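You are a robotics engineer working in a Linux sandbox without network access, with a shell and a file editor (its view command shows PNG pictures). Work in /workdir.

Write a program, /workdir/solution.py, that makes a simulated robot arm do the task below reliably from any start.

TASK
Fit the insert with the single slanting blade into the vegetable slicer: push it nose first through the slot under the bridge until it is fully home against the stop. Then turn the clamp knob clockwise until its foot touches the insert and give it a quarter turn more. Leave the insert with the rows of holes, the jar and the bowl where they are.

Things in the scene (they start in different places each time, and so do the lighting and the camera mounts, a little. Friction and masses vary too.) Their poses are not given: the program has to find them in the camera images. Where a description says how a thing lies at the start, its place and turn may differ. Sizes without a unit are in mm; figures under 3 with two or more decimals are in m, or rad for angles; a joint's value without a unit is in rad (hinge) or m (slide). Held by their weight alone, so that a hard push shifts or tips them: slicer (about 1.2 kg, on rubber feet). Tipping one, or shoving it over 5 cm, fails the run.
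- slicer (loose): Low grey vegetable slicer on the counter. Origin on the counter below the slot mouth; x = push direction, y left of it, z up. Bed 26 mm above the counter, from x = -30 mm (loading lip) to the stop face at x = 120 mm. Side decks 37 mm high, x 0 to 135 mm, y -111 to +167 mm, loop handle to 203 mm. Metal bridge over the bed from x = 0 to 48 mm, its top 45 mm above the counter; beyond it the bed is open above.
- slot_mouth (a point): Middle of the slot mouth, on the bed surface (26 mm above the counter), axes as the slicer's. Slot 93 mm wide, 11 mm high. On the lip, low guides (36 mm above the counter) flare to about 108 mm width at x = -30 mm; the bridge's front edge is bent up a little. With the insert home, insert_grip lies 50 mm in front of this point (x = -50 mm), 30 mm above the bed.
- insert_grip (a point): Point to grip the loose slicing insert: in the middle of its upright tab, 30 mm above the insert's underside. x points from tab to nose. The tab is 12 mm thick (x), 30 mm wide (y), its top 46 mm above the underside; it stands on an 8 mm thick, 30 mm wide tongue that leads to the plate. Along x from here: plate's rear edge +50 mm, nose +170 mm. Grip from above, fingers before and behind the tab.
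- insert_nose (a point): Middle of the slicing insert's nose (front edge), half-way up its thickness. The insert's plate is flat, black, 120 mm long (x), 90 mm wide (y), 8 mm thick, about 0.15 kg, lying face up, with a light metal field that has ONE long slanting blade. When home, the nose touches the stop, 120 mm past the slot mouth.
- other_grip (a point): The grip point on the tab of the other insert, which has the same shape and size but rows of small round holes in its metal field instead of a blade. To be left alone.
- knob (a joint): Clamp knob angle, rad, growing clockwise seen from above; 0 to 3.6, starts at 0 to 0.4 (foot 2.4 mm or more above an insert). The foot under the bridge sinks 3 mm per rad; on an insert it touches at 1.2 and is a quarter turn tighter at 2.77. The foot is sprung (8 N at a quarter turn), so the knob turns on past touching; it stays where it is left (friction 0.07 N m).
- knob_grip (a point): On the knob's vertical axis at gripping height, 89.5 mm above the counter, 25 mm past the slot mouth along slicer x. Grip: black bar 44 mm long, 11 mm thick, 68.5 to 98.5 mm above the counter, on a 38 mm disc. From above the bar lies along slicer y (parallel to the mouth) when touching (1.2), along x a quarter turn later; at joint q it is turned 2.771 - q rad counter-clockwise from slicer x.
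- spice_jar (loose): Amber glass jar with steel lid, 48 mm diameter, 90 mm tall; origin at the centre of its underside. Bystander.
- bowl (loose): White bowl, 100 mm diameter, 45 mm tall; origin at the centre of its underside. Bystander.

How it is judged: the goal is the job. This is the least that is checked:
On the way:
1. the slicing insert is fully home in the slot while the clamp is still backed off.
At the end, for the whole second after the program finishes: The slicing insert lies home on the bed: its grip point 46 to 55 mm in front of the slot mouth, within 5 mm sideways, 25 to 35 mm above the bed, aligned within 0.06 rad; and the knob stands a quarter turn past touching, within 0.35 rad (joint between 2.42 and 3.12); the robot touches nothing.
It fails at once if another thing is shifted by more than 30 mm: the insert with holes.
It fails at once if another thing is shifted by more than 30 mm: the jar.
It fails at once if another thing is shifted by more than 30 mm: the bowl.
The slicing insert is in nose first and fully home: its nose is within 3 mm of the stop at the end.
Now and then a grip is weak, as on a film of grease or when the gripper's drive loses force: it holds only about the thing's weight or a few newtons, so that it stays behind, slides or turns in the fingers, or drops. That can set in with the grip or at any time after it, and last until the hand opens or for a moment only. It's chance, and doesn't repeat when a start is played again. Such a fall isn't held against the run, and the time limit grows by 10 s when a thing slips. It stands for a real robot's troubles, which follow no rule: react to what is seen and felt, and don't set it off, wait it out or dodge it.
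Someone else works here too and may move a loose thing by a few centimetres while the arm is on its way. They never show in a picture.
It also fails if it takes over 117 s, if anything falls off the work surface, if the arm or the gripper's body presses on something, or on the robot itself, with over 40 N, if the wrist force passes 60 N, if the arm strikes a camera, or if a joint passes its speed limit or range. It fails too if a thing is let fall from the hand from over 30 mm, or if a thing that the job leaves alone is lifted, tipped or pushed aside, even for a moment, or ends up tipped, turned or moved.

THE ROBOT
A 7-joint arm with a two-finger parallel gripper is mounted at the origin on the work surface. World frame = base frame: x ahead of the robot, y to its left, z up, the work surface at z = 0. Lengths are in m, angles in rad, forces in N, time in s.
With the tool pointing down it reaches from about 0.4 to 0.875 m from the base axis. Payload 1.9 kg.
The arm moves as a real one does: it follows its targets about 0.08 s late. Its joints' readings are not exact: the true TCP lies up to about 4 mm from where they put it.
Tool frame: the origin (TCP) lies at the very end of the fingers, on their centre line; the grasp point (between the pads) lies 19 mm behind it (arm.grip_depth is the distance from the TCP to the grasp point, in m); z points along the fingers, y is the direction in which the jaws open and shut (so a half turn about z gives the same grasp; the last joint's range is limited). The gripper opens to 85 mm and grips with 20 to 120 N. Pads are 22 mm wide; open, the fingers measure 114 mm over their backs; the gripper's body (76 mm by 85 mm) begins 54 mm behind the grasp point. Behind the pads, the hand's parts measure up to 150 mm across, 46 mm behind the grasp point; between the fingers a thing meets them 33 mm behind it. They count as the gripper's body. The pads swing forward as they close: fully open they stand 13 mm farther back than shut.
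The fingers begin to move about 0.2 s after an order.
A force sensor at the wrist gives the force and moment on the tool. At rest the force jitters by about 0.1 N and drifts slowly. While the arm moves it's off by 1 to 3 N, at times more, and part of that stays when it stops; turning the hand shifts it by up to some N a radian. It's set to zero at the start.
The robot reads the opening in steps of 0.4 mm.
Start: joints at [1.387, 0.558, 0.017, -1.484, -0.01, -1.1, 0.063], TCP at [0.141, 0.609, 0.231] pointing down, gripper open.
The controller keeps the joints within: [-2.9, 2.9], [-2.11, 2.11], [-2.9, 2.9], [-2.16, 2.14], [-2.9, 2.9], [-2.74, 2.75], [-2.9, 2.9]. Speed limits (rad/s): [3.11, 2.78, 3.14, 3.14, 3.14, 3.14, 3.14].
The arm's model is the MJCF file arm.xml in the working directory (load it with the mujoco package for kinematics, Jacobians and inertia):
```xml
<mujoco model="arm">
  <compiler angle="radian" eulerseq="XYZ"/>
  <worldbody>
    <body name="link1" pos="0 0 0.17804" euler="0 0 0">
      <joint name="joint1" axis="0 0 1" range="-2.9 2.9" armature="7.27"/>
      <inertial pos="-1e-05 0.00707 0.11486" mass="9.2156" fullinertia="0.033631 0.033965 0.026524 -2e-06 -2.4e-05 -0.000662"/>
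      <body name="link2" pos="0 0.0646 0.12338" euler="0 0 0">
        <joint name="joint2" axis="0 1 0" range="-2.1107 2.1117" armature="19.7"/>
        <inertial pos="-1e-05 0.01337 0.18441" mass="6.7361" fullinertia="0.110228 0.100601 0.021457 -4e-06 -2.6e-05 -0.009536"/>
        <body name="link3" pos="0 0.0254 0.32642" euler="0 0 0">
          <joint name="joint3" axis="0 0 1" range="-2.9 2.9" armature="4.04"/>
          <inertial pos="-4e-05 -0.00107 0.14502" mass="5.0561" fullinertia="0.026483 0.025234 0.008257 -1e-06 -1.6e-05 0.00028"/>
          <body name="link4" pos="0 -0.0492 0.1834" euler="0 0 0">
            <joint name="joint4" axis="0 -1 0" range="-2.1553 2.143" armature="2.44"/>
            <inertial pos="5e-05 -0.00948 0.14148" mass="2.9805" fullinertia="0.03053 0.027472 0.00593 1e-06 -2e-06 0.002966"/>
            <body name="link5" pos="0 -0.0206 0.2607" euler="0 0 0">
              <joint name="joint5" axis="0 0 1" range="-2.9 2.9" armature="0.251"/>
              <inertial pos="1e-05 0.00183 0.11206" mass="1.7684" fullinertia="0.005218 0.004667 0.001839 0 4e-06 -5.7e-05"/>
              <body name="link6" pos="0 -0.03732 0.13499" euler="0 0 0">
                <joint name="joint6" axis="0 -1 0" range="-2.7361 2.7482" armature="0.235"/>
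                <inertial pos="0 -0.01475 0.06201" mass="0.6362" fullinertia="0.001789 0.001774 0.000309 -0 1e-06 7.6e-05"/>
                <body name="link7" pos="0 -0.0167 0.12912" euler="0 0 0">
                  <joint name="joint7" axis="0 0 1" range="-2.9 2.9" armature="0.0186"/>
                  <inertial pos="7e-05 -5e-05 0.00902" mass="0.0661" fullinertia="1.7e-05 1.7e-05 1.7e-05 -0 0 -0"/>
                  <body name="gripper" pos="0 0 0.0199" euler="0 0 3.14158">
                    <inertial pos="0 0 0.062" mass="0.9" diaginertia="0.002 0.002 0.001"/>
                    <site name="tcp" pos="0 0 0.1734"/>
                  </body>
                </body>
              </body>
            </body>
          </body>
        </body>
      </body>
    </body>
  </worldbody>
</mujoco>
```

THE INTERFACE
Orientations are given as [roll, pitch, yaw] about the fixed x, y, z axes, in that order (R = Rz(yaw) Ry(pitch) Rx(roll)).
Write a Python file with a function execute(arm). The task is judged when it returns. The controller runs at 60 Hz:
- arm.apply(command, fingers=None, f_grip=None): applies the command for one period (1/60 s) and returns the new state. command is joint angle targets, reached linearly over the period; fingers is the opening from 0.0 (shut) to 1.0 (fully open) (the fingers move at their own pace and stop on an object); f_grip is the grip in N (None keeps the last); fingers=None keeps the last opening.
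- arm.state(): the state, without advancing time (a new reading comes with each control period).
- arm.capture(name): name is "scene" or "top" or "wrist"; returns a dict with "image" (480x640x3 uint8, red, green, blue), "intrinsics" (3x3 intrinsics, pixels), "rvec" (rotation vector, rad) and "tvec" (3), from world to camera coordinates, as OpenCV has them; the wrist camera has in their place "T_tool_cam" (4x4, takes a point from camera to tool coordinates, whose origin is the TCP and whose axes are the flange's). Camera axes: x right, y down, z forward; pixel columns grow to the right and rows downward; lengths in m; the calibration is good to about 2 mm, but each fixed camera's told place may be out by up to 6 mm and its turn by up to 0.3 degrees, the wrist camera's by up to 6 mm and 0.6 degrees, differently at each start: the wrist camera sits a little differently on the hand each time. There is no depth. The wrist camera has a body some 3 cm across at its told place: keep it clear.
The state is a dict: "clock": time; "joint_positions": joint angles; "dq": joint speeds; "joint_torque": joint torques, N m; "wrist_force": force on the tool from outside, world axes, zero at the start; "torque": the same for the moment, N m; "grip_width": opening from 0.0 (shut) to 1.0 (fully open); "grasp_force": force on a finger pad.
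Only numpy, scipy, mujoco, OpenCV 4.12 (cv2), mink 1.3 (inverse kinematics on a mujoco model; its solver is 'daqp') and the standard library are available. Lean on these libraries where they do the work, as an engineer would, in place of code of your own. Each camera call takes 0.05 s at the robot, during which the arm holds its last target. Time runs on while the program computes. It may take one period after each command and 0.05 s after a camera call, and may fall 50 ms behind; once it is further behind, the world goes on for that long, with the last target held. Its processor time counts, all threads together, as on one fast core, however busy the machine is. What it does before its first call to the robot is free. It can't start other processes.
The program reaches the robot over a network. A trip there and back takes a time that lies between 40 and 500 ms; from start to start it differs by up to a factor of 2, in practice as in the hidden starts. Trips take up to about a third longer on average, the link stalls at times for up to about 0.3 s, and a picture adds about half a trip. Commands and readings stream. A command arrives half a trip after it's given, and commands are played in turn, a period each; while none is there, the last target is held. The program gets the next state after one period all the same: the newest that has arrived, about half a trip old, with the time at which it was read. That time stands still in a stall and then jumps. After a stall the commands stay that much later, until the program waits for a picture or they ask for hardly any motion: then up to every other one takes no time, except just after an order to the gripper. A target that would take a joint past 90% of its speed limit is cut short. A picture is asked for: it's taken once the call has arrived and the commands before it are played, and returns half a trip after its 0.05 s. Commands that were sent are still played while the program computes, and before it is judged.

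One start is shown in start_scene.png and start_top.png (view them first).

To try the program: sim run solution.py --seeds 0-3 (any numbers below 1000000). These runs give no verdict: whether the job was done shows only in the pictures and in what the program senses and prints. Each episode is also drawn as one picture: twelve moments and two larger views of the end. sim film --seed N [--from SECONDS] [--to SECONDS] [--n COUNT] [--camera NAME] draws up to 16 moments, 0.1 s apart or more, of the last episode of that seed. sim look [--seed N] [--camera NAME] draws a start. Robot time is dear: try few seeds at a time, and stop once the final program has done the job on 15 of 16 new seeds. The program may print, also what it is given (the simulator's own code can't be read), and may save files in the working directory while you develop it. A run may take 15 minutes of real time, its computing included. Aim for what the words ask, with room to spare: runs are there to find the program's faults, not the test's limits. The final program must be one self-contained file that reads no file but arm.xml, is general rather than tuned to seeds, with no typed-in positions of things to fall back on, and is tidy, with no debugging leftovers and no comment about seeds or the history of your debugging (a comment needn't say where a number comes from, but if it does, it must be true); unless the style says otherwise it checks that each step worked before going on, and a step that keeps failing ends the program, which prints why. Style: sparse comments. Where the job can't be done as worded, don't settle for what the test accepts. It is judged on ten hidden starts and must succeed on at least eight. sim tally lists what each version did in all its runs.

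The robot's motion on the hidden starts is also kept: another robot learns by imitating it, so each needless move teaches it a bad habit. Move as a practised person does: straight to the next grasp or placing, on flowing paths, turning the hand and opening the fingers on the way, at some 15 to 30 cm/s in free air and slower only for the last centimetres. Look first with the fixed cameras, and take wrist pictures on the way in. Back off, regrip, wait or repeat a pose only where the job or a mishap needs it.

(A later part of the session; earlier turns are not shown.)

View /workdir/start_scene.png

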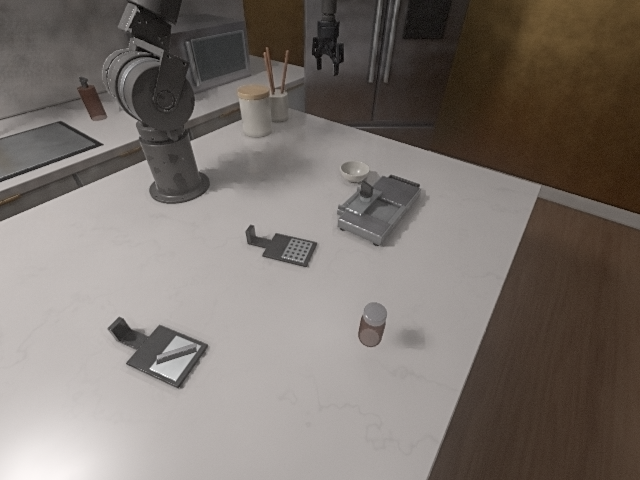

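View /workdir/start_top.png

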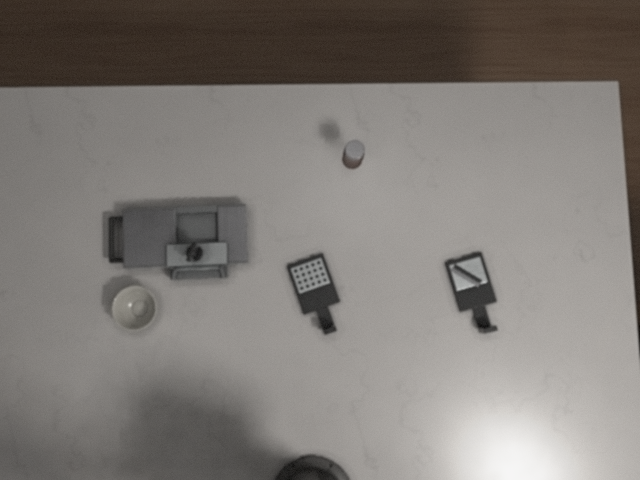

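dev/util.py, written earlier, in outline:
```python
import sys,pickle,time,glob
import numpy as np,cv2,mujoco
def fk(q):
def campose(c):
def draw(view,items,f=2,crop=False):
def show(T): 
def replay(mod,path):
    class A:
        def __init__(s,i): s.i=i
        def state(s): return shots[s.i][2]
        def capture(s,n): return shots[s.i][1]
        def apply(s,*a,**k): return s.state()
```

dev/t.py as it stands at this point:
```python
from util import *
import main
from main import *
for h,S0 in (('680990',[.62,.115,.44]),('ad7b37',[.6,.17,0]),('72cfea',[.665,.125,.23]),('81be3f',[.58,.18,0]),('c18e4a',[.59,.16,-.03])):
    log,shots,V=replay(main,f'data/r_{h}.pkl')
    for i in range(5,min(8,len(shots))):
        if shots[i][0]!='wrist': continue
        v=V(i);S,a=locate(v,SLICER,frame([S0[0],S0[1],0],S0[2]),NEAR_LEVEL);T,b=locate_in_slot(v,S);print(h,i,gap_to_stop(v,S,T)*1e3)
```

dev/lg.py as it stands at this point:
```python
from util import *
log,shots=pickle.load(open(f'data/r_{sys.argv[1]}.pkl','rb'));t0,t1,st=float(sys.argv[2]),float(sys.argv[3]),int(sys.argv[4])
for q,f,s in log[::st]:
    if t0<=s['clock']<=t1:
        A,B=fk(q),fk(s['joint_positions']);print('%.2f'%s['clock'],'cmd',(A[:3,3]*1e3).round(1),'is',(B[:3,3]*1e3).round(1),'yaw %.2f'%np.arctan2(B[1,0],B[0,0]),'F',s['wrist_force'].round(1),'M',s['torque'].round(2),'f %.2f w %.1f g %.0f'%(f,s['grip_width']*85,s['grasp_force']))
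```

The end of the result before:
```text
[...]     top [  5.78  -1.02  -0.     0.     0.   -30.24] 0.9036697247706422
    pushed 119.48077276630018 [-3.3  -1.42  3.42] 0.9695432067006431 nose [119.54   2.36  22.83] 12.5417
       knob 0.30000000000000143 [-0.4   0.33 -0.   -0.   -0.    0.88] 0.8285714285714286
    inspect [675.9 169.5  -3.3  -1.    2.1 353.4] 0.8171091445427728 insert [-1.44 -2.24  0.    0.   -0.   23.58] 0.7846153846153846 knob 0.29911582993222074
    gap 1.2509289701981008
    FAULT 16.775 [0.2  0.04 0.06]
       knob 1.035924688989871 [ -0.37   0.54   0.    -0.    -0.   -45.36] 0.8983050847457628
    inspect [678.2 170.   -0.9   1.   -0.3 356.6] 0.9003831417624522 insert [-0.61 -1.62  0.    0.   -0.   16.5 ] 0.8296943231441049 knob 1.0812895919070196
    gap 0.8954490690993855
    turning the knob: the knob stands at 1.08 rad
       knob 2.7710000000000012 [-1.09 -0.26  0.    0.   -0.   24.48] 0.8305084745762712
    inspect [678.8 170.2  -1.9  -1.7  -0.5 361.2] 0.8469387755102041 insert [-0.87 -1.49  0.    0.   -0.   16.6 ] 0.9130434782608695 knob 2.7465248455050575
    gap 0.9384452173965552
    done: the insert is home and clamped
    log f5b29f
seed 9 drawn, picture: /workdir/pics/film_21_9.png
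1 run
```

```bash
cd /workdir; sed -i "s#data/r_{sys.argv\[1\]}#data/{sys.argv[1] if \"_\" in sys.argv[1] else \"r_\"+sys.argv[1]}#; s#open(f'data/\(.*\).pkl','rb')#open(f'''data/\1.pkl''','rb')#" dev/lg.py; python dev/lg.py fa_45e434 9.7 13 4 | cut -c1-130; echo;  python dev/lg.py fa_45e434 20.7 24.2 8 | cut -c1-130; echo; python dev/lg.py fb_f5b29f 9.3 12.8 8 | cut -c1-130
```

```text
9.73 cmd [422.5 176.1  64.1] is [409.8 170.9  68.1] yaw 1.91 F [ 2.3 -0.4 -1.4] M [-0.04  0.11  0.04] f 0.00 w 11.1 g 58
9.80 cmd [427.8 178.4  61.7] is [409.8 170.9  68.1] yaw 1.91 F [ 2.2 -0.3 -1.3] M [-0.03  0.11  0.04] f 0.00 w 11.1 g 58
9.87 cmd [431.5 180.   58.9] is [410.6 170.1  67.9] yaw 1.91 F [ 1.3 -1.  -1. ] M [-0.07  0.17  0.03] f 0.00 w 11.1 g 58
9.93 cmd [433.7 180.8  55.5] is [415.3 170.1  67.2] yaw 1.91 F [ 2.2 -0.9 -0.7] M [-0.12  0.1   0.02] f 0.00 w 11.1 g 58
10.00 cmd [435.5 181.5  52. ] is [421.  173.1  65.3] yaw 1.92 F [ 2.3 -1.  -1.3] M [-0.04  0.1   0.05] f 0.00 w 11.1 g 58
10.07 cmd [437.4 182.1  48.8] is [426.5 176.6  62.6] yaw 1.93 F [ 2.5 -0.4 -0.9] M [-0.01  0.08  0.05] f 0.00 w 11.1 g 58
10.13 cmd [439.7 183.   46.9] is [430.8 178.8  59.5] yaw 1.93 F [ 2.7  0.3 -1.1] M [-0.02  0.05  0.04] f 0.00 w 11.1 g 58
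10.20 cmd [442.4 183.9  46.4] is [433.  179.6  56. ] yaw 1.94 F [ 2.9 -0.2 -1.3] M [-0.01  0.05  0.04] f 0.20 w 11.1 g 58
10.27 cmd [445.2 184.9  46.4] is [433.5 179.3  52.5] yaw 1.94 F [ 2.3 -0.6 -1.1] M [-0.09  0.14  0.04] f 0.20 w 11.1 g 58
10.33 cmd [448.  185.9  46.4] is [435.5 180.1  49.2] yaw 1.94 F [ 2.7 -0.5 -1.8] M [-0.05  0.1   0.03] f 0.20 w 11.1 g 58
10.40 cmd [450.9 186.9  46.4] is [437.8 181.1  46.8] yaw 1.94 F [ 2.  -0.1 -0.7] M [0.01 0.01 0.05] f 0.20 w 11.1 g 59
10.47 cmd [453.7 187.9  46.3] is [441.  182.6  45.8] yaw 1.94 F [ 1.6 -0.6  0.1] M [ 0.07 -0.09  0.04] f 0.20 w 11.1 g 59
10.53 cmd [456.5 188.9  46.3] is [445.3 184.9  45.9] yaw 1.94 F [ 2.6 -0.2 -1.7] M [-0.01  0.04  0.04] f 0.00 w 11.1 g 58
10.60 cmd [459.5 190.   46.3] is [448.2 186.3  46.3] yaw 1.94 F [ 2.5 -0.2 -1.2] M [-0.05  0.13  0.03] f 0.00 w 11.5 g 27
10.67 cmd [463.4 191.3  46.3] is [450.9 187.2  46.6] yaw 1.94 F [ 1.9 -0.2  0.1] M [-0.03  0.04  0.05] f 0.00 w 16.9 g 0
10.73 cmd [468.1 193.   46.3] is [452.8 187.7  46.6] yaw 1.94 F [-1.8 -2.1  1.3] M [-0.24  0.74  0.03] f 0.00 w 16.9 g 2
10.80 cmd [473.1 194.7  46.3] is [455.1 188.3  46.4] yaw 1.94 F [-2.2 -2.2  1.5] M [-0.31  0.8   0.04] f 0.00 w 16.9 g 2
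10.87 cmd [478.2 196.5  46.3] is [458.3 189.4  46.3] yaw 1.94 F [-2.  -2.2  1. ] M [-0.29  0.78  0.03] f 0.00 w 16.9 g 2
10.93 cmd [483.2 198.3  46.3] is [461.9 190.7  46.3] yaw 1.94 F [-6.2 -2.8  2.1] M [-0.44  1.36  0.04] f 0.00 w 16.5 g 4
11.00 cmd [486.8 199.6  46.3] is [466.7 192.5  46.4] yaw 1.94 F [-2.4 -1.9  4.1] M [-0.2   0.52  0.04] f 0.00 w 10.7 g 58
11.07 cmd [488.2 200.1  46.3] is [471.9 194.4  46.5] yaw 1.94 F [-2.5 -2.7  2.9] M [-0.2   0.51  0.04] f 0.00 w 10.7 g 58
11.13 cmd [488.1 200.   46.3] is [476.9 196.1  46.5] yaw 1.94 F [-2.7 -2.4  3.7] M [-0.21  0.5   0.06] f 0.00 w 10.7 g 59
11.20 cmd [486.8 199.6  46.3] is [481.9 197.9  46.3] yaw 1.94 F [-2.9 -2.   4.2] M [-0.18  0.49  0.07] f 0.00 w 10.7 g 59
11.27 cmd [483.6 198.4  46.4] is [486.3 199.3  46.2] yaw 1.94 F [-1.4 -0.9  5. ] M [-0.09  0.41  0.06] f 0.00 w 10.7 g 59
11.33 cmd [478.9 196.8  46.4] is [488.7 199.9  45.9] yaw 1.94 F [-1.5 -2.1  4.9] M [-0.1   0.36  0.07] f 0.00 w 10.7 g 59
11.40 cmd [473.9 195.   46.4] is [488.8 200.   45.9] yaw 1.94 F [-1.4 -1.8  4.7] M [-0.08  0.3   0.07] f 0.00 w 10.7 g 59
11.47 cmd [468.8 193.2  46.4] is [488.8 199.9  45.9] yaw 1.94 F [-1.4 -1.7  4.7] M [-0.08  0.28  0.07] f 0.00 w 10.7 g 59
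11.53 cmd [463.8 191.5  46.4] is [488.6 199.8  45.8] yaw 1.94 F [3.2 0.1 3.4] M [ 0.24 -0.45  0.07] f 0.00 w 10.7 g 59
11.60 cmd [458.8 189.7  46.4] is [485.2 198.2  45.3] yaw 1.94 F [4.1 0.5 2.8] M [ 0.23 -0.58  0.06] f 0.00 w 10.7 g 59
11.67 cmd [453.7 187.9  46.4] is [478.6 195.   45.3] yaw 1.94 F [ 3.5 -0.2  1.6] M [ 0.19 -0.46  0.05] f 0.00 w 10.7 g 58
11.73 cmd [448.7 186.1  46.4] is [472.7 192.1  45.8] yaw 1.94 F [ 2.9 -0.3  2. ] M [ 0.17 -0.38  0.07] f 0.00 w 10.3 g 58
11.80 cmd [443.7 184.4  46.4] is [467.4 189.7  46.4] yaw 1.94 F [ 2.8 -1.1  1.6] M [ 0.12 -0.33  0.03] f 0.00 w 10.3 g 58
11.87 cmd [438.8 182.6  46.7] is [461.9 188.   46.7] yaw 1.94 F [ 2.7 -0.4  1. ] M [ 0.1  -0.3   0.04] f 0.00 w 10.3 g 58
11.93 cmd [434.3 181.   48.1] is [456.  186.4  46.6] yaw 1.94 F [ 2.4 -0.7 -2.1] M [-0.08  0.21  0.04] f 0.00 w 10.3 g 59
12.00 cmd [430.4 179.7  51. ] is [450.5 185.   46.4] yaw 1.94 F [ 2.7 -0.  -1.2] M [-0.03  0.08  0.05] f 0.00 w 10.3 g 59
12.07 cmd [426.8 178.4  54.6] is [445.3 183.7  46.4] yaw 1.94 F [ 3.  -0.9 -1.9] M [-0.05  0.09  0.04] f 0.00 w 10.3 g 59
12.13 cmd [423.2 177.1  58.4] is [440.1 182.4  46.5] yaw 1.94 F [ 1.9 -0.3 -1.5] M [-0.07  0.09  0.04] f 0.00 w 10.3 g 59
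12.20 cmd [419.6 175.9  62.2] is [435.2 182.1  47.3] yaw 1.95 F [ 2.3 -1.2 -1.5] M [-0.11  0.1   0.04] f 0.00 w 10.3 g 59
12.27 cmd [416.1 174.6  65.9] is [430.3 183.1  49.3] yaw 1.95 F [ 2.3  0.1 -1.5] M [0.01 0.13 0.06] f 0.00 w 10.3 g 59
12.33 cmd [413.1 173.6  69.1] is [426.6 182.   52.9] yaw 1.95 F [ 2.1  0.6 -1.1] M [-0.    0.13  0.05] f 0.00 w 10.3 g 59
12.40 cmd [411.3 172.9  70.9] is [423.7 179.6  57.2] yaw 1.95 F [ 3.  -1.4 -1.5] M [-0.04  0.09  0.05] f 0.00 w 10.3 g 59
12.47 cmd [410.8 172.7  71.5] is [420.8 177.5  61.4] yaw 1.94 F [ 3.1 -0.6 -0.6] M [-0.06  0.1   0.04] f 0.00 w 10.3 g 59
12.53 cmd [410.7 172.7  71.5] is [417.6 176.1  65.3] yaw 1.94 F [ 2.4 -0.4 -1.7] M [-0.05  0.11  0.03] f 0.00 w 10.3 g 59
12.60 cmd [410.7 172.7  71.5] is [414.8 174.9  68.8] yaw 1.94 F [ 2.1 -1.  -1.6] M [-0.06  0.13  0.04] f 0.00 w 10.3 g 59

20.71 cmd [452.  182.9  70.7] is [449.6 181.9  72.4] yaw 1.92 F [ 2.1 -0.6 -1.5] M [-0.05  0.11  0.04] f 0.00 w 11.1 g 59
20.84 cmd [461.8 187.7  65.7] is [449.5 181.9  72. ] yaw 1.92 F [ 2.1 -0.6 -1.5] M [-0.05  0.11  0.04] f 0.00 w 11.1 g 59
20.98 cmd [470.7 191.9  59.7] is [451.1 182.6  71.5] yaw 1.92 F [ 1.  -1.5 -0.9] M [-0.07  0.17  0.02] f 0.00 w 11.1 g 59
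21.11 cmd [474.7 193.5  52.8] is [460.7 187.3  67.4] yaw 1.94 F [ 1.5 -0.2 -1.5] M [-0.02  0.09  0.04] f 0.00 w 11.1 g 59
21.24 cmd [478.8 195.   47.4] is [470.4 191.3  59.6] yaw 1.95 F [ 3.3 -0.4 -1.2] M [-0.01  0.04  0.04] f 0.00 w 11.1 g 59
21.38 cmd [484.3 197.   46.8] is [472.8 192.   52.5] yaw 1.95 F [ 1.6 -0.6 -1.6] M [-0.08  0.15  0.05] f 0.00 w 11.1 g 59
21.51 cmd [489.9 199.   46.8] is [477.1 194.1  47.6] yaw 1.95 F [ 1.3 -1.4  0.4] M [ 0.06 -0.13  0.04] f 0.00 w 11.1 g 59
21.64 cmd [495.6 201.1  46.8] is [484.6 197.2  46.7] yaw 1.95 F [ 2.  -0.4 -1. ] M [ 0.   -0.01  0.04] f 0.00 w 11.1 g 59
21.77 cmd [502.2 203.5  46.8] is [490.1 199.2  47.1] yaw 1.95 F [ 2.2 -0.8 -1. ] M [-0.03  0.07  0.05] f 0.00 w 11.1 g 59
21.91 cmd [511.9 207.   46.7] is [495.4 201.1  47. ] yaw 1.95 F [ 1.6 -0.7 -0.3] M [0.01 0.01 0.04] f 0.00 w 11.1 g 59
22.04 cmd [521.9 210.7  46.7] is [501.6 203.4  47. ] yaw 1.95 F [ 1.9 -1.  -0.3] M [ 0.01 -0.03  0.04] f 0.00 w 11.1 g 59
22.18 cmd [531.9 214.3  46.7] is [510.9 206.8  47. ] yaw 1.95 F [ 1.7 -1.1 -0. ] M [ 0.02 -0.07  0.04] f 0.00 w 11.1 g 59
22.31 cmd [542.  217.9  46.7] is [520.9 210.4  46.7] yaw 1.95 F [ 2.  -1.2  1.2] M [ 0.07 -0.18  0.04] f 0.00 w 11.1 g 59
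22.44 cmd [552.  221.6  46.7] is [530.9 214.   46.7] yaw 1.95 F [ 2.1 -0.6  1.5] M [ 0.08 -0.19  0.04] f 0.00 w 11.1 g 59
22.57 cmd [562.  225.2  46.7] is [540.8 217.7  46.7] yaw 1.95 F [ 2.  -0.8  1.3] M [ 0.08 -0.19  0.04] f 0.00 w 11.1 g 59
22.71 cmd [572.  228.9  46.7] is [550.8 221.3  46.7] yaw 1.95 F [ 1.8 -0.7  1.3] M [ 0.08 -0.21  0.05] f 0.00 w 11.1 g 59
22.84 cmd [582.1 232.5  46.7] is [560.8 225.   46.7] yaw 1.95 F [ 1.  -0.9  1.3] M [ 0.2  -0.15  0.09] f 0.00 w 11.1 g 59
22.98 cmd [592.  236.2  46.7] is [570.7 228.8  46.7] yaw 1.95 F [0.6 0.7 1.6] M [ 0.36 -0.05  0.16] f 0.00 w 11.1 g 59
23.11 cmd [598.9 238.9  46.7] is [580.6 232.6  46.7] yaw 1.95 F [-0.6  1.5  2.4] M [0.57 0.07 0.23] f 0.00 w 11.1 g 59
23.24 cmd [602.3 240.5  46.7] is [590.6 236.3  46.7] yaw 1.95 F [-0.8  2.2  2.6] M [0.66 0.09 0.22] f 0.00 w 11.1 g 59
23.38 cmd [603.4 241.4  46.7] is [598.3 239.1  46.3] yaw 1.95 F [-0.7  1.9  3.1] M [ 0.7  -0.02  0.19] f 0.00 w 11.1 g 59
23.51 cmd [603.8 241.9  46.7] is [601.9 240.6  46.5] yaw 1.95 F [0.4 0.9 2.4] M [ 0.47 -0.06  0.13] f 0.00 w 11.1 g 59
23.64 cmd [604.3 242.2  46.7] is [603.4 241.3  46.7] yaw 1.95 F [0.8 0.1 1.6] M [ 0.29 -0.07  0.09] f 0.00 w 11.1 g 59
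23.77 cmd [604.8 242.4  46.7] is [603.9 241.5  46.9] yaw 1.95 F [ 1.1 -0.1  1.3] M [ 0.22 -0.05  0.08] f 0.00 w 11.1 g 59
23.91 cmd [605.3 242.6  46.7] is [604.2 241.7  46.9] yaw 1.95 F [-0.1 -0.8  2.1] M [0.15 0.04 0.07] f 0.00 w 11.1 g 59
24.04 cmd [605.7 242.8  46.7] is [604.3 241.7  46.7] yaw 1.95 F [-3.2 -1.5  3.6] M [0.09 0.42 0.05] f 0.00 w 11.1 g 59
24.18 cmd [605.8 242.8  46.7] is [605.  242.   46.7] yaw 1.95 F [-2.3 -1.8  3.2] M [0.04 0.34 0.03] f 0.29 w 11.1 g 59

9.41 cmd [495.3  99.1  58. ] is [480.2  93.5  67.5] yaw 1.92 F [ 0.   1.  -1.7] M [-0.06  0.13 -0.02] f 0.00 w 11.1 g 58
9.54 cmd [499.1 100.5  51. ] is [483.1  95.4  62.7] yaw 1.93 F [-1.   0.6 -2.3] M [-0.08  0.21 -0.01] f 0.00 w 11.1 g 58
9.68 cmd [503.5 102.1  46.5] is [493.7  99.4  55.1] yaw 1.95 F [ 0.5  1.4 -2.4] M [-0.03  0.06 -0.02] f 0.00 w 11.1 g 58
9.81 cmd [509.  104.1  46.3] is [495.9 100.3  48.5] yaw 1.95 F [-0.5  0.5 -2.3] M [-0.07  0.18 -0.  ] f 0.00 w 11.1 g 58
9.94 cmd [514.7 106.1  46.3] is [502.6 102.   45.7] yaw 1.95 F [-1.2  0.4  0.4] M [ 0.11 -0.05  0.01] f 0.00 w 11.1 g 59
10.07 cmd [520.3 108.2  46.2] is [510.6 104.6  46.2] yaw 1.95 F [-0.6  1.  -2.2] M [-0.06  0.14 -0.01] f 0.00 w 11.1 g 58
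10.21 cmd [527.5 110.8  46.1] is [515.9 106.6  46.5] yaw 1.95 F [-0.3  1.3 -1.9] M [-0.06  0.14 -0.01] f 0.00 w 11.1 g 58
10.34 cmd [537.4 114.4  46. ] is [521.4 108.6  46.3] yaw 1.95 F [-0.2  0.9 -2.5] M [-0.06  0.15 -0.01] f 0.00 w 11.1 g 58
10.47 cmd [547.4 118.1  45.8] is [528.8 111.3  46.3] yaw 1.95 F [-0.6  1.  -2.7] M [-0.07  0.15 -0.01] f 0.00 w 11.1 g 58
10.61 cmd [557.4 121.8  45.6] is [538.9 115.   46. ] yaw 1.95 F [-0.6  1.1 -1.8] M [0.03 0.12 0.02] f 0.00 w 11.1 g 59
10.74 cmd [567.5 125.4  45.6] is [548.9 118.6  45.6] yaw 1.95 F [-1.   1.3 -0.4] M [0.19 0.09 0.09] f 0.00 w 11.1 g 59
10.88 cmd [577.5 129.1  45.6] is [558.8 122.3  45.6] yaw 1.95 F [-1.4  1.6  0.7] M [0.37 0.18 0.19] f 0.00 w 11.1 g 59
11.01 cmd [587.5 132.8  45.6] is [568.7 126.   45.6] yaw 1.95 F [-2.7  2.9 -0. ] M [0.58 0.31 0.26] f 0.00 w 11.1 g 59
11.14 cmd [597.3 136.9  45.6] is [578.6 129.7  45.5] yaw 1.95 F [-4.2  3.9  0.9] M [0.82 0.48 0.35] f 0.00 w 11.1 g 59
11.28 cmd [607.2 141.   45.6] is [588.7 133.4  45.5] yaw 1.95 F [-3.5  4.4  0.3] M [0.81 0.5  0.31] f 0.00 w 11.1 g 59
11.41 cmd [616.8 145.1  45.6] is [598.6 137.4  45.5] yaw 1.95 F [-3.5  3.8  0.4] M [0.81 0.48 0.26] f 0.00 w 11.1 g 59
11.54 cmd [622.6 147.7  45.6] is [608.5 141.5  45.6] yaw 1.95 F [-4.1  3.3  0.9] M [0.81 0.54 0.17] f 0.00 w 11.1 g 59
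11.67 cmd [625.7 149.3  45.6] is [617.4 145.2  45.5] yaw 1.95 F [-4.7  3.   0.2] M [0.68 0.43 0.06] f 0.00 w 11.1 g 59
11.81 cmd [626.6 150.   45.6] is [623.5 147.8  45.2] yaw 1.95 F [-2.9  1.6  1.4] M [ 0.37  0.16 -0.04] f 0.00 w 11.1 g 59
11.94 cmd [627.2 150.3  45.6] is [626.4 149.   45.6] yaw 1.95 F [-0.9  0.  -0.1] M [-0.01  0.01 -0.11] f 0.00 w 11.1 g 59
12.07 cmd [627.8 150.5  45.6] is [627.  149.5  45.7] yaw 1.95 F [-0.9 -0.9 -0.4] M [-0.21 -0.02 -0.19] f 0.00 w 11.1 g 59
12.20 cmd [628.5 150.6  45.6] is [627.5 149.8  45.8] yaw 1.95 F [-0.8 -1.2 -0.4] M [-0.29 -0.01 -0.23] f 0.00 w 11.1 g 59
12.34 cmd [629.1 150.6  45.6] is [628.  150.1  45.7] yaw 1.95 F [-2.  -1.2  0.6] M [-0.29  0.12 -0.24] f 0.00 w 11.1 g 59
12.47 cmd [629.7 150.7  45.6] is [628.  150.1  45.6] yaw 1.95 F [-5.4 -1.7  2.4] M [-0.28  0.51 -0.25] f 0.00 w 11.1 g 59
12.61 cmd [629.8 150.7  45.6] is [628.5 150.3  45.5] yaw 1.95 F [-5.5 -1.5  2.3] M [-0.24  0.54 -0.22] f 0.29 w 11.1 g 59
12.74 cmd [629.8 150.7  45.6] is [629.  150.4  45.5] yaw 1.95 F [-5.7 -1.6  2.8] M [-0.17  0.55 -0.17] f 0.29 w 11.1 g 59
```

```bash
cd /workdir; cat > dev/t.py <<'E'
from util import *
import main
from main import *
D=pickle.load(open('data/truth.pkl','rb'))
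var={'all':INSERT,'noblade':Shape(FIELD,INSERT_BODY),'field':Shape(FIELD),'body':Shape([],INSERT_BODY),'blade':Shape(BLADE[1::2]),'ends':Shape(FIELD[1::2]),'sides':Shape(FIELD[::2]),'plan':Shape(PLAN)}
print(list(var))
for f,S,I,St,It in D:
    log,shots,V=replay(main,f);top=V(0);off=heading(St)-heading(S)
    print(f,'%.0f'%(off*1e3),np.round([1e3*(heading(fit(top,sh,It,LEVEL,(3,2,2,2,2,2,2))[0])-heading(I)) for sh in var.values()]))
ims=[]
for f in sorted(glob.glob('data/r_*')+glob.glob('data/f?_*')):
    log,shots,V=replay(main,f);top=V(4);E=top.tool@inv(GRIP)@frame([0,0,.003]);T,a=fit(top,INSERT,E,LEVEL,(8,6,4,3,2,2,2))
    print(f,np.round([1e3*(heading(fit(top,sh,T,LEVEL,(3,2,2,2,2,2,2))[0])-heading(E)) for sh in var.values()]))
    u=(top.project(place(T,[.12,0,0]))*7).astype(int);ims.append(draw(top,[(INSERT,T)],7)[u[1]-240:u[1]+240,u[0]-220:u[0]+220])
cv2.imwrite('pics/m.png',np.vstack([np.hstack(ims[:5]),np.hstack(ims[5:10])]))
E
python dev/t.py
```

View /workdir/pics/m.png

```text
['all', 'noblade', 'field', 'body', 'blade', 'ends', 'sides', 'plan']
data/s_32ba3f.pkl -14 [-19. -19. -11. -15. -37. -11. -12.  -9.]
data/s_5fbf52.pkl -22 [-19. -19. -10. -15. -25. -11. -10. -11.]
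data/s_680990.pkl -13 [-15. -16.  -9.  -2. -12. -10. -10. -12.]
data/s_72cfea.pkl -23 [-25. -25. -13. -20. -30.  -9. -21. -11.]
data/s_81be3f.pkl -12 [-52. -57. -25. -56. -41. -22. -40. -51.]
data/s_ad7b37.pkl -15 [-36. -36. -28. -36. -41. -21. -36. -17.]
data/s_f2bad7.pkl -16 [-33. -33. -12. -28. -23. -15. -13.  -5.]
data/fa_45e434.pkl [-30. -30. -20. -22. -39. -18. -25. -23.]
data/fb_f5b29f.pkl [-31. -31. -21. -21. -32. -28. -19. -23.]
data/r_32ba3f.pkl [-16. -17.  -9. -13. -18.  -8. -12. -15.]
data/r_5fbf52.pkl [-28. -29. -13. -30. -30.  -9. -26. -33.]
data/r_680990.pkl [-23. -22. -14.  -8. -16. -22.  -9.  -8.]
data/r_72cfea.pkl [-22. -24. -12. -19. -13. -15. -10. -20.]
data/r_81be3f.pkl [-23. -20. -17. -27. -30. -17. -19. -29.]
data/r_ad7b37.pkl [-10. -10. -11. -15. -15.  -7. -14. -14.]
data/r_c18e4a.pkl [-29. -28. -20. -36. -30. -18. -25. -29.]
data/r_f2bad7.pkl [-36. -35. -16. -18. -42. -17. -17. -28.]
```

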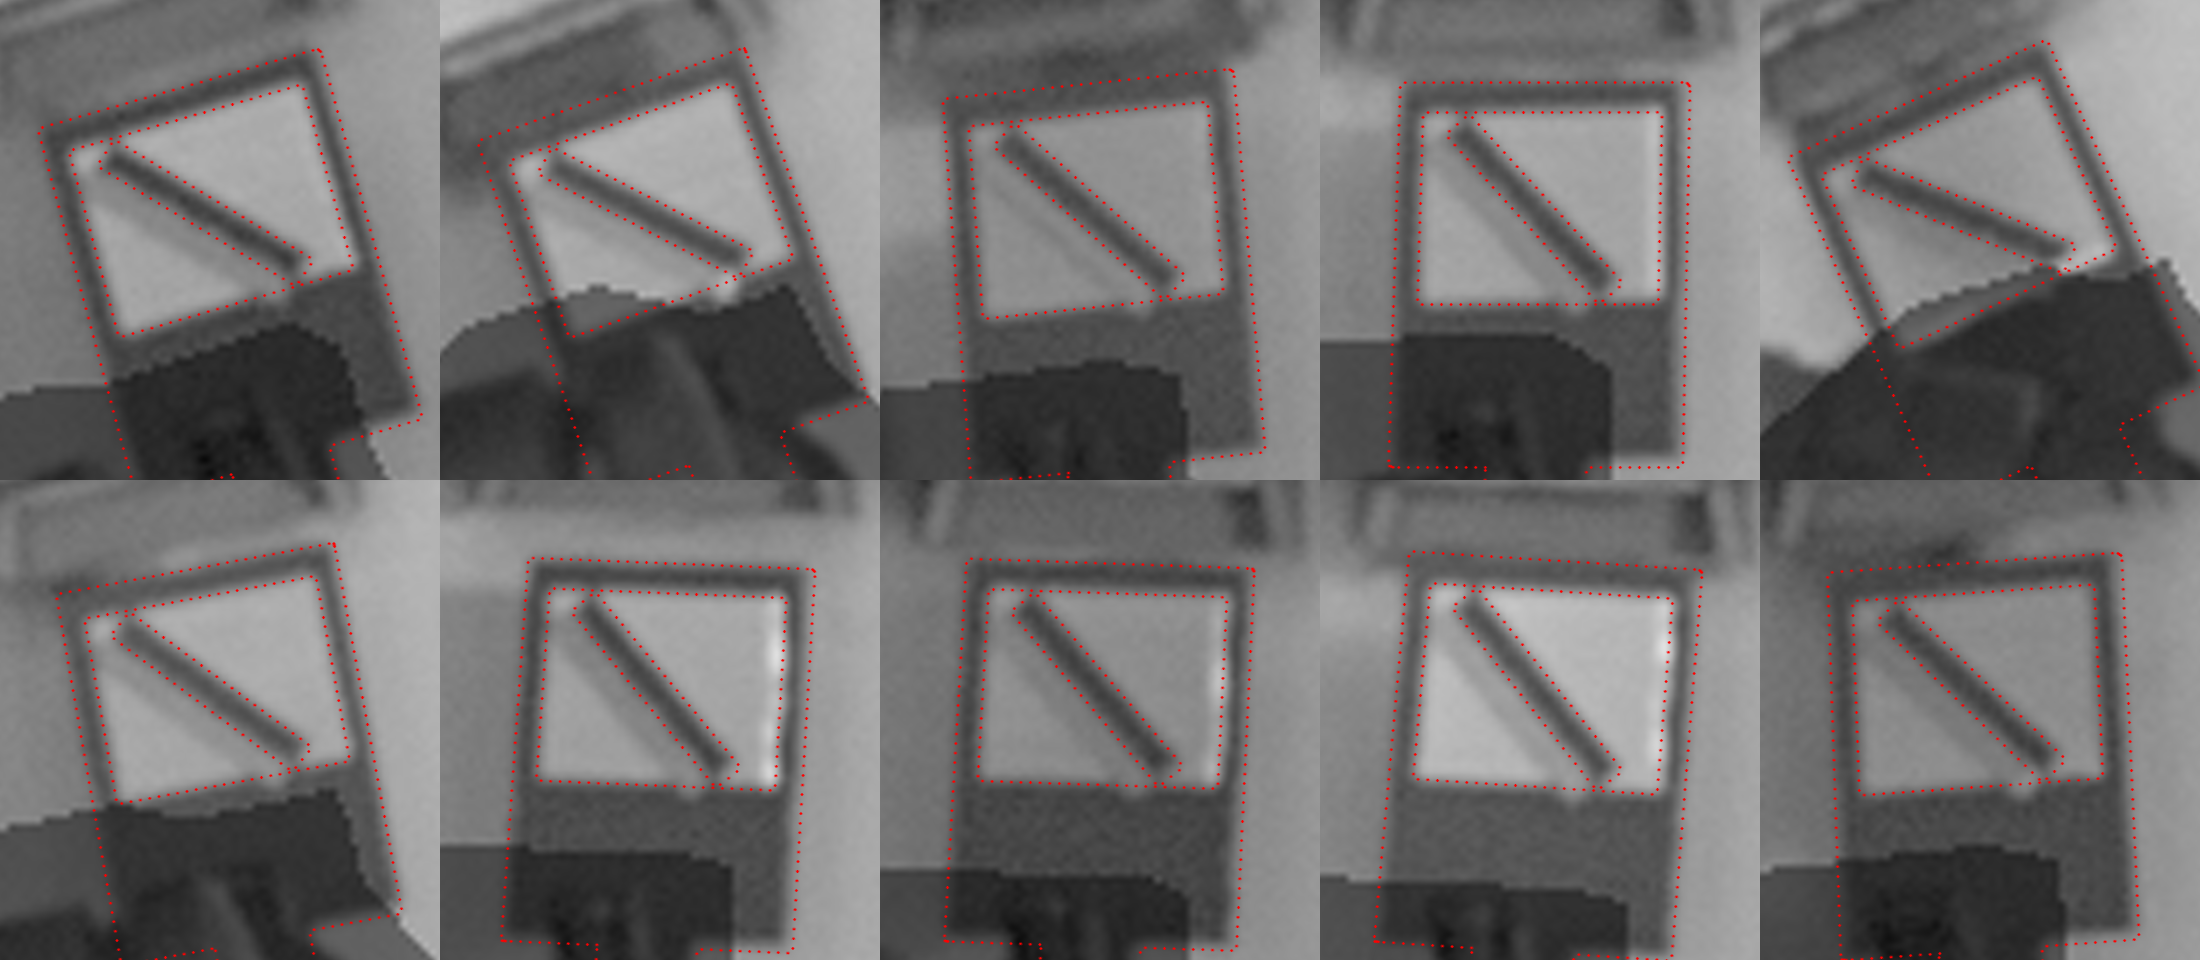

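```bash
cd /workdir; cat > dev/t.py <<'E'
from util import *
import main
from main import *
C=np.array([campose(pickle.load(open(f,'rb'))[1][0][1])[:3,3] for f in glob.glob('data/[rf]*_*.pkl')]);print(C.min(0),C.max(0))
log,shots=pickle.load(open('data/r_680990.pkl','rb'))
class A:
    q=np.array([.3,.6,0,-1.9,0,-.6,-1.3])
    def state(s): return dict(joint_positions=s.q,clock=0,grip_width=.13)
    def capture(s,n):
        c=dict(shots[0][1]);T=campose(c);T[:2,3]=cx,0;c['tvec']=inv(T)[:3,3];return c
a=A();r=Robot(a);P,_=sample(FIELD,.003);Q,_=sample(SLICER.lines,.004)
for cx in (C[:,0].min()-.01,):
 for yaw in (-.08,.2,.5):
  for sy in (.02,.1,.2,.3):
    row=[]
    for sx in (.54,.6,.66,.7,.73):
        S=frame([sx,sy,0],yaw);lean=np.clip((0.41-np.hypot(*(S@by_nose(WAITING,0))[:2,3]))/.4,0,.12);I=S@by_nose(WAITING,.052,lean)
        a.q=r.joints_for(I@GRIP,A.q);v=r.top_view();row.append('%.2f/%.2f'%tuple(v.read(v.free,v.project(p)[None],0).mean() for p in (place(I,P),place(S,Q))))
    print(yaw,sy,row)
E
python dev/t.py
```

```text
[ 0.4  -0.01  1.21] [0.44 0.02 1.24]
-0.08 0.02 ['0.67/1.00', '0.80/1.00', '0.97/1.00', '0.78/1.00', '0.61/1.00']
-0.08 0.1 ['0.89/1.00', '1.00/1.00', '1.00/1.00', '0.93/1.00', '0.71/1.00']
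-0.08 0.2 ['1.00/1.00', '1.00/1.00', '1.00/1.00', '1.00/1.00', '0.83/1.00']
-0.08 0.3 ['1.00/1.00', '1.00/1.00', '1.00/1.00', '1.00/1.00', '0.94/1.00']
0.2 0.02 ['0.52/1.00', '0.66/1.00', '0.73/1.00', '0.60/1.00', '0.52/1.00']
0.2 0.1 ['0.62/1.00', '0.79/1.00', '0.83/1.00', '0.61/1.00', '0.54/1.00']
0.2 0.2 ['0.76/1.00', '1.00/1.00', '0.98/1.00', '0.69/1.00', '0.62/1.00']
0.2 0.3 ['1.00/1.00', '1.00/1.00', '0.83/1.00', '0.78/1.00', '0.73/1.00']
0.5 0.02 ['0.47/1.00', '1.00/1.00', '0.76/1.00', '0.62/1.00', '0.56/1.00']
0.5 0.1 ['0.48/1.00', '0.72/1.00', '0.62/1.00', '0.52/1.00', '0.44/1.00']
0.5 0.2 ['0.56/1.00', '0.78/1.00', '0.58/1.00', '0.49/1.00', '0.31/1.00']
0.5 0.3 ['0.96/1.00', '0.74/1.00', '0.60/1.00', '0.52/1.00', '0.42/1.00']
```

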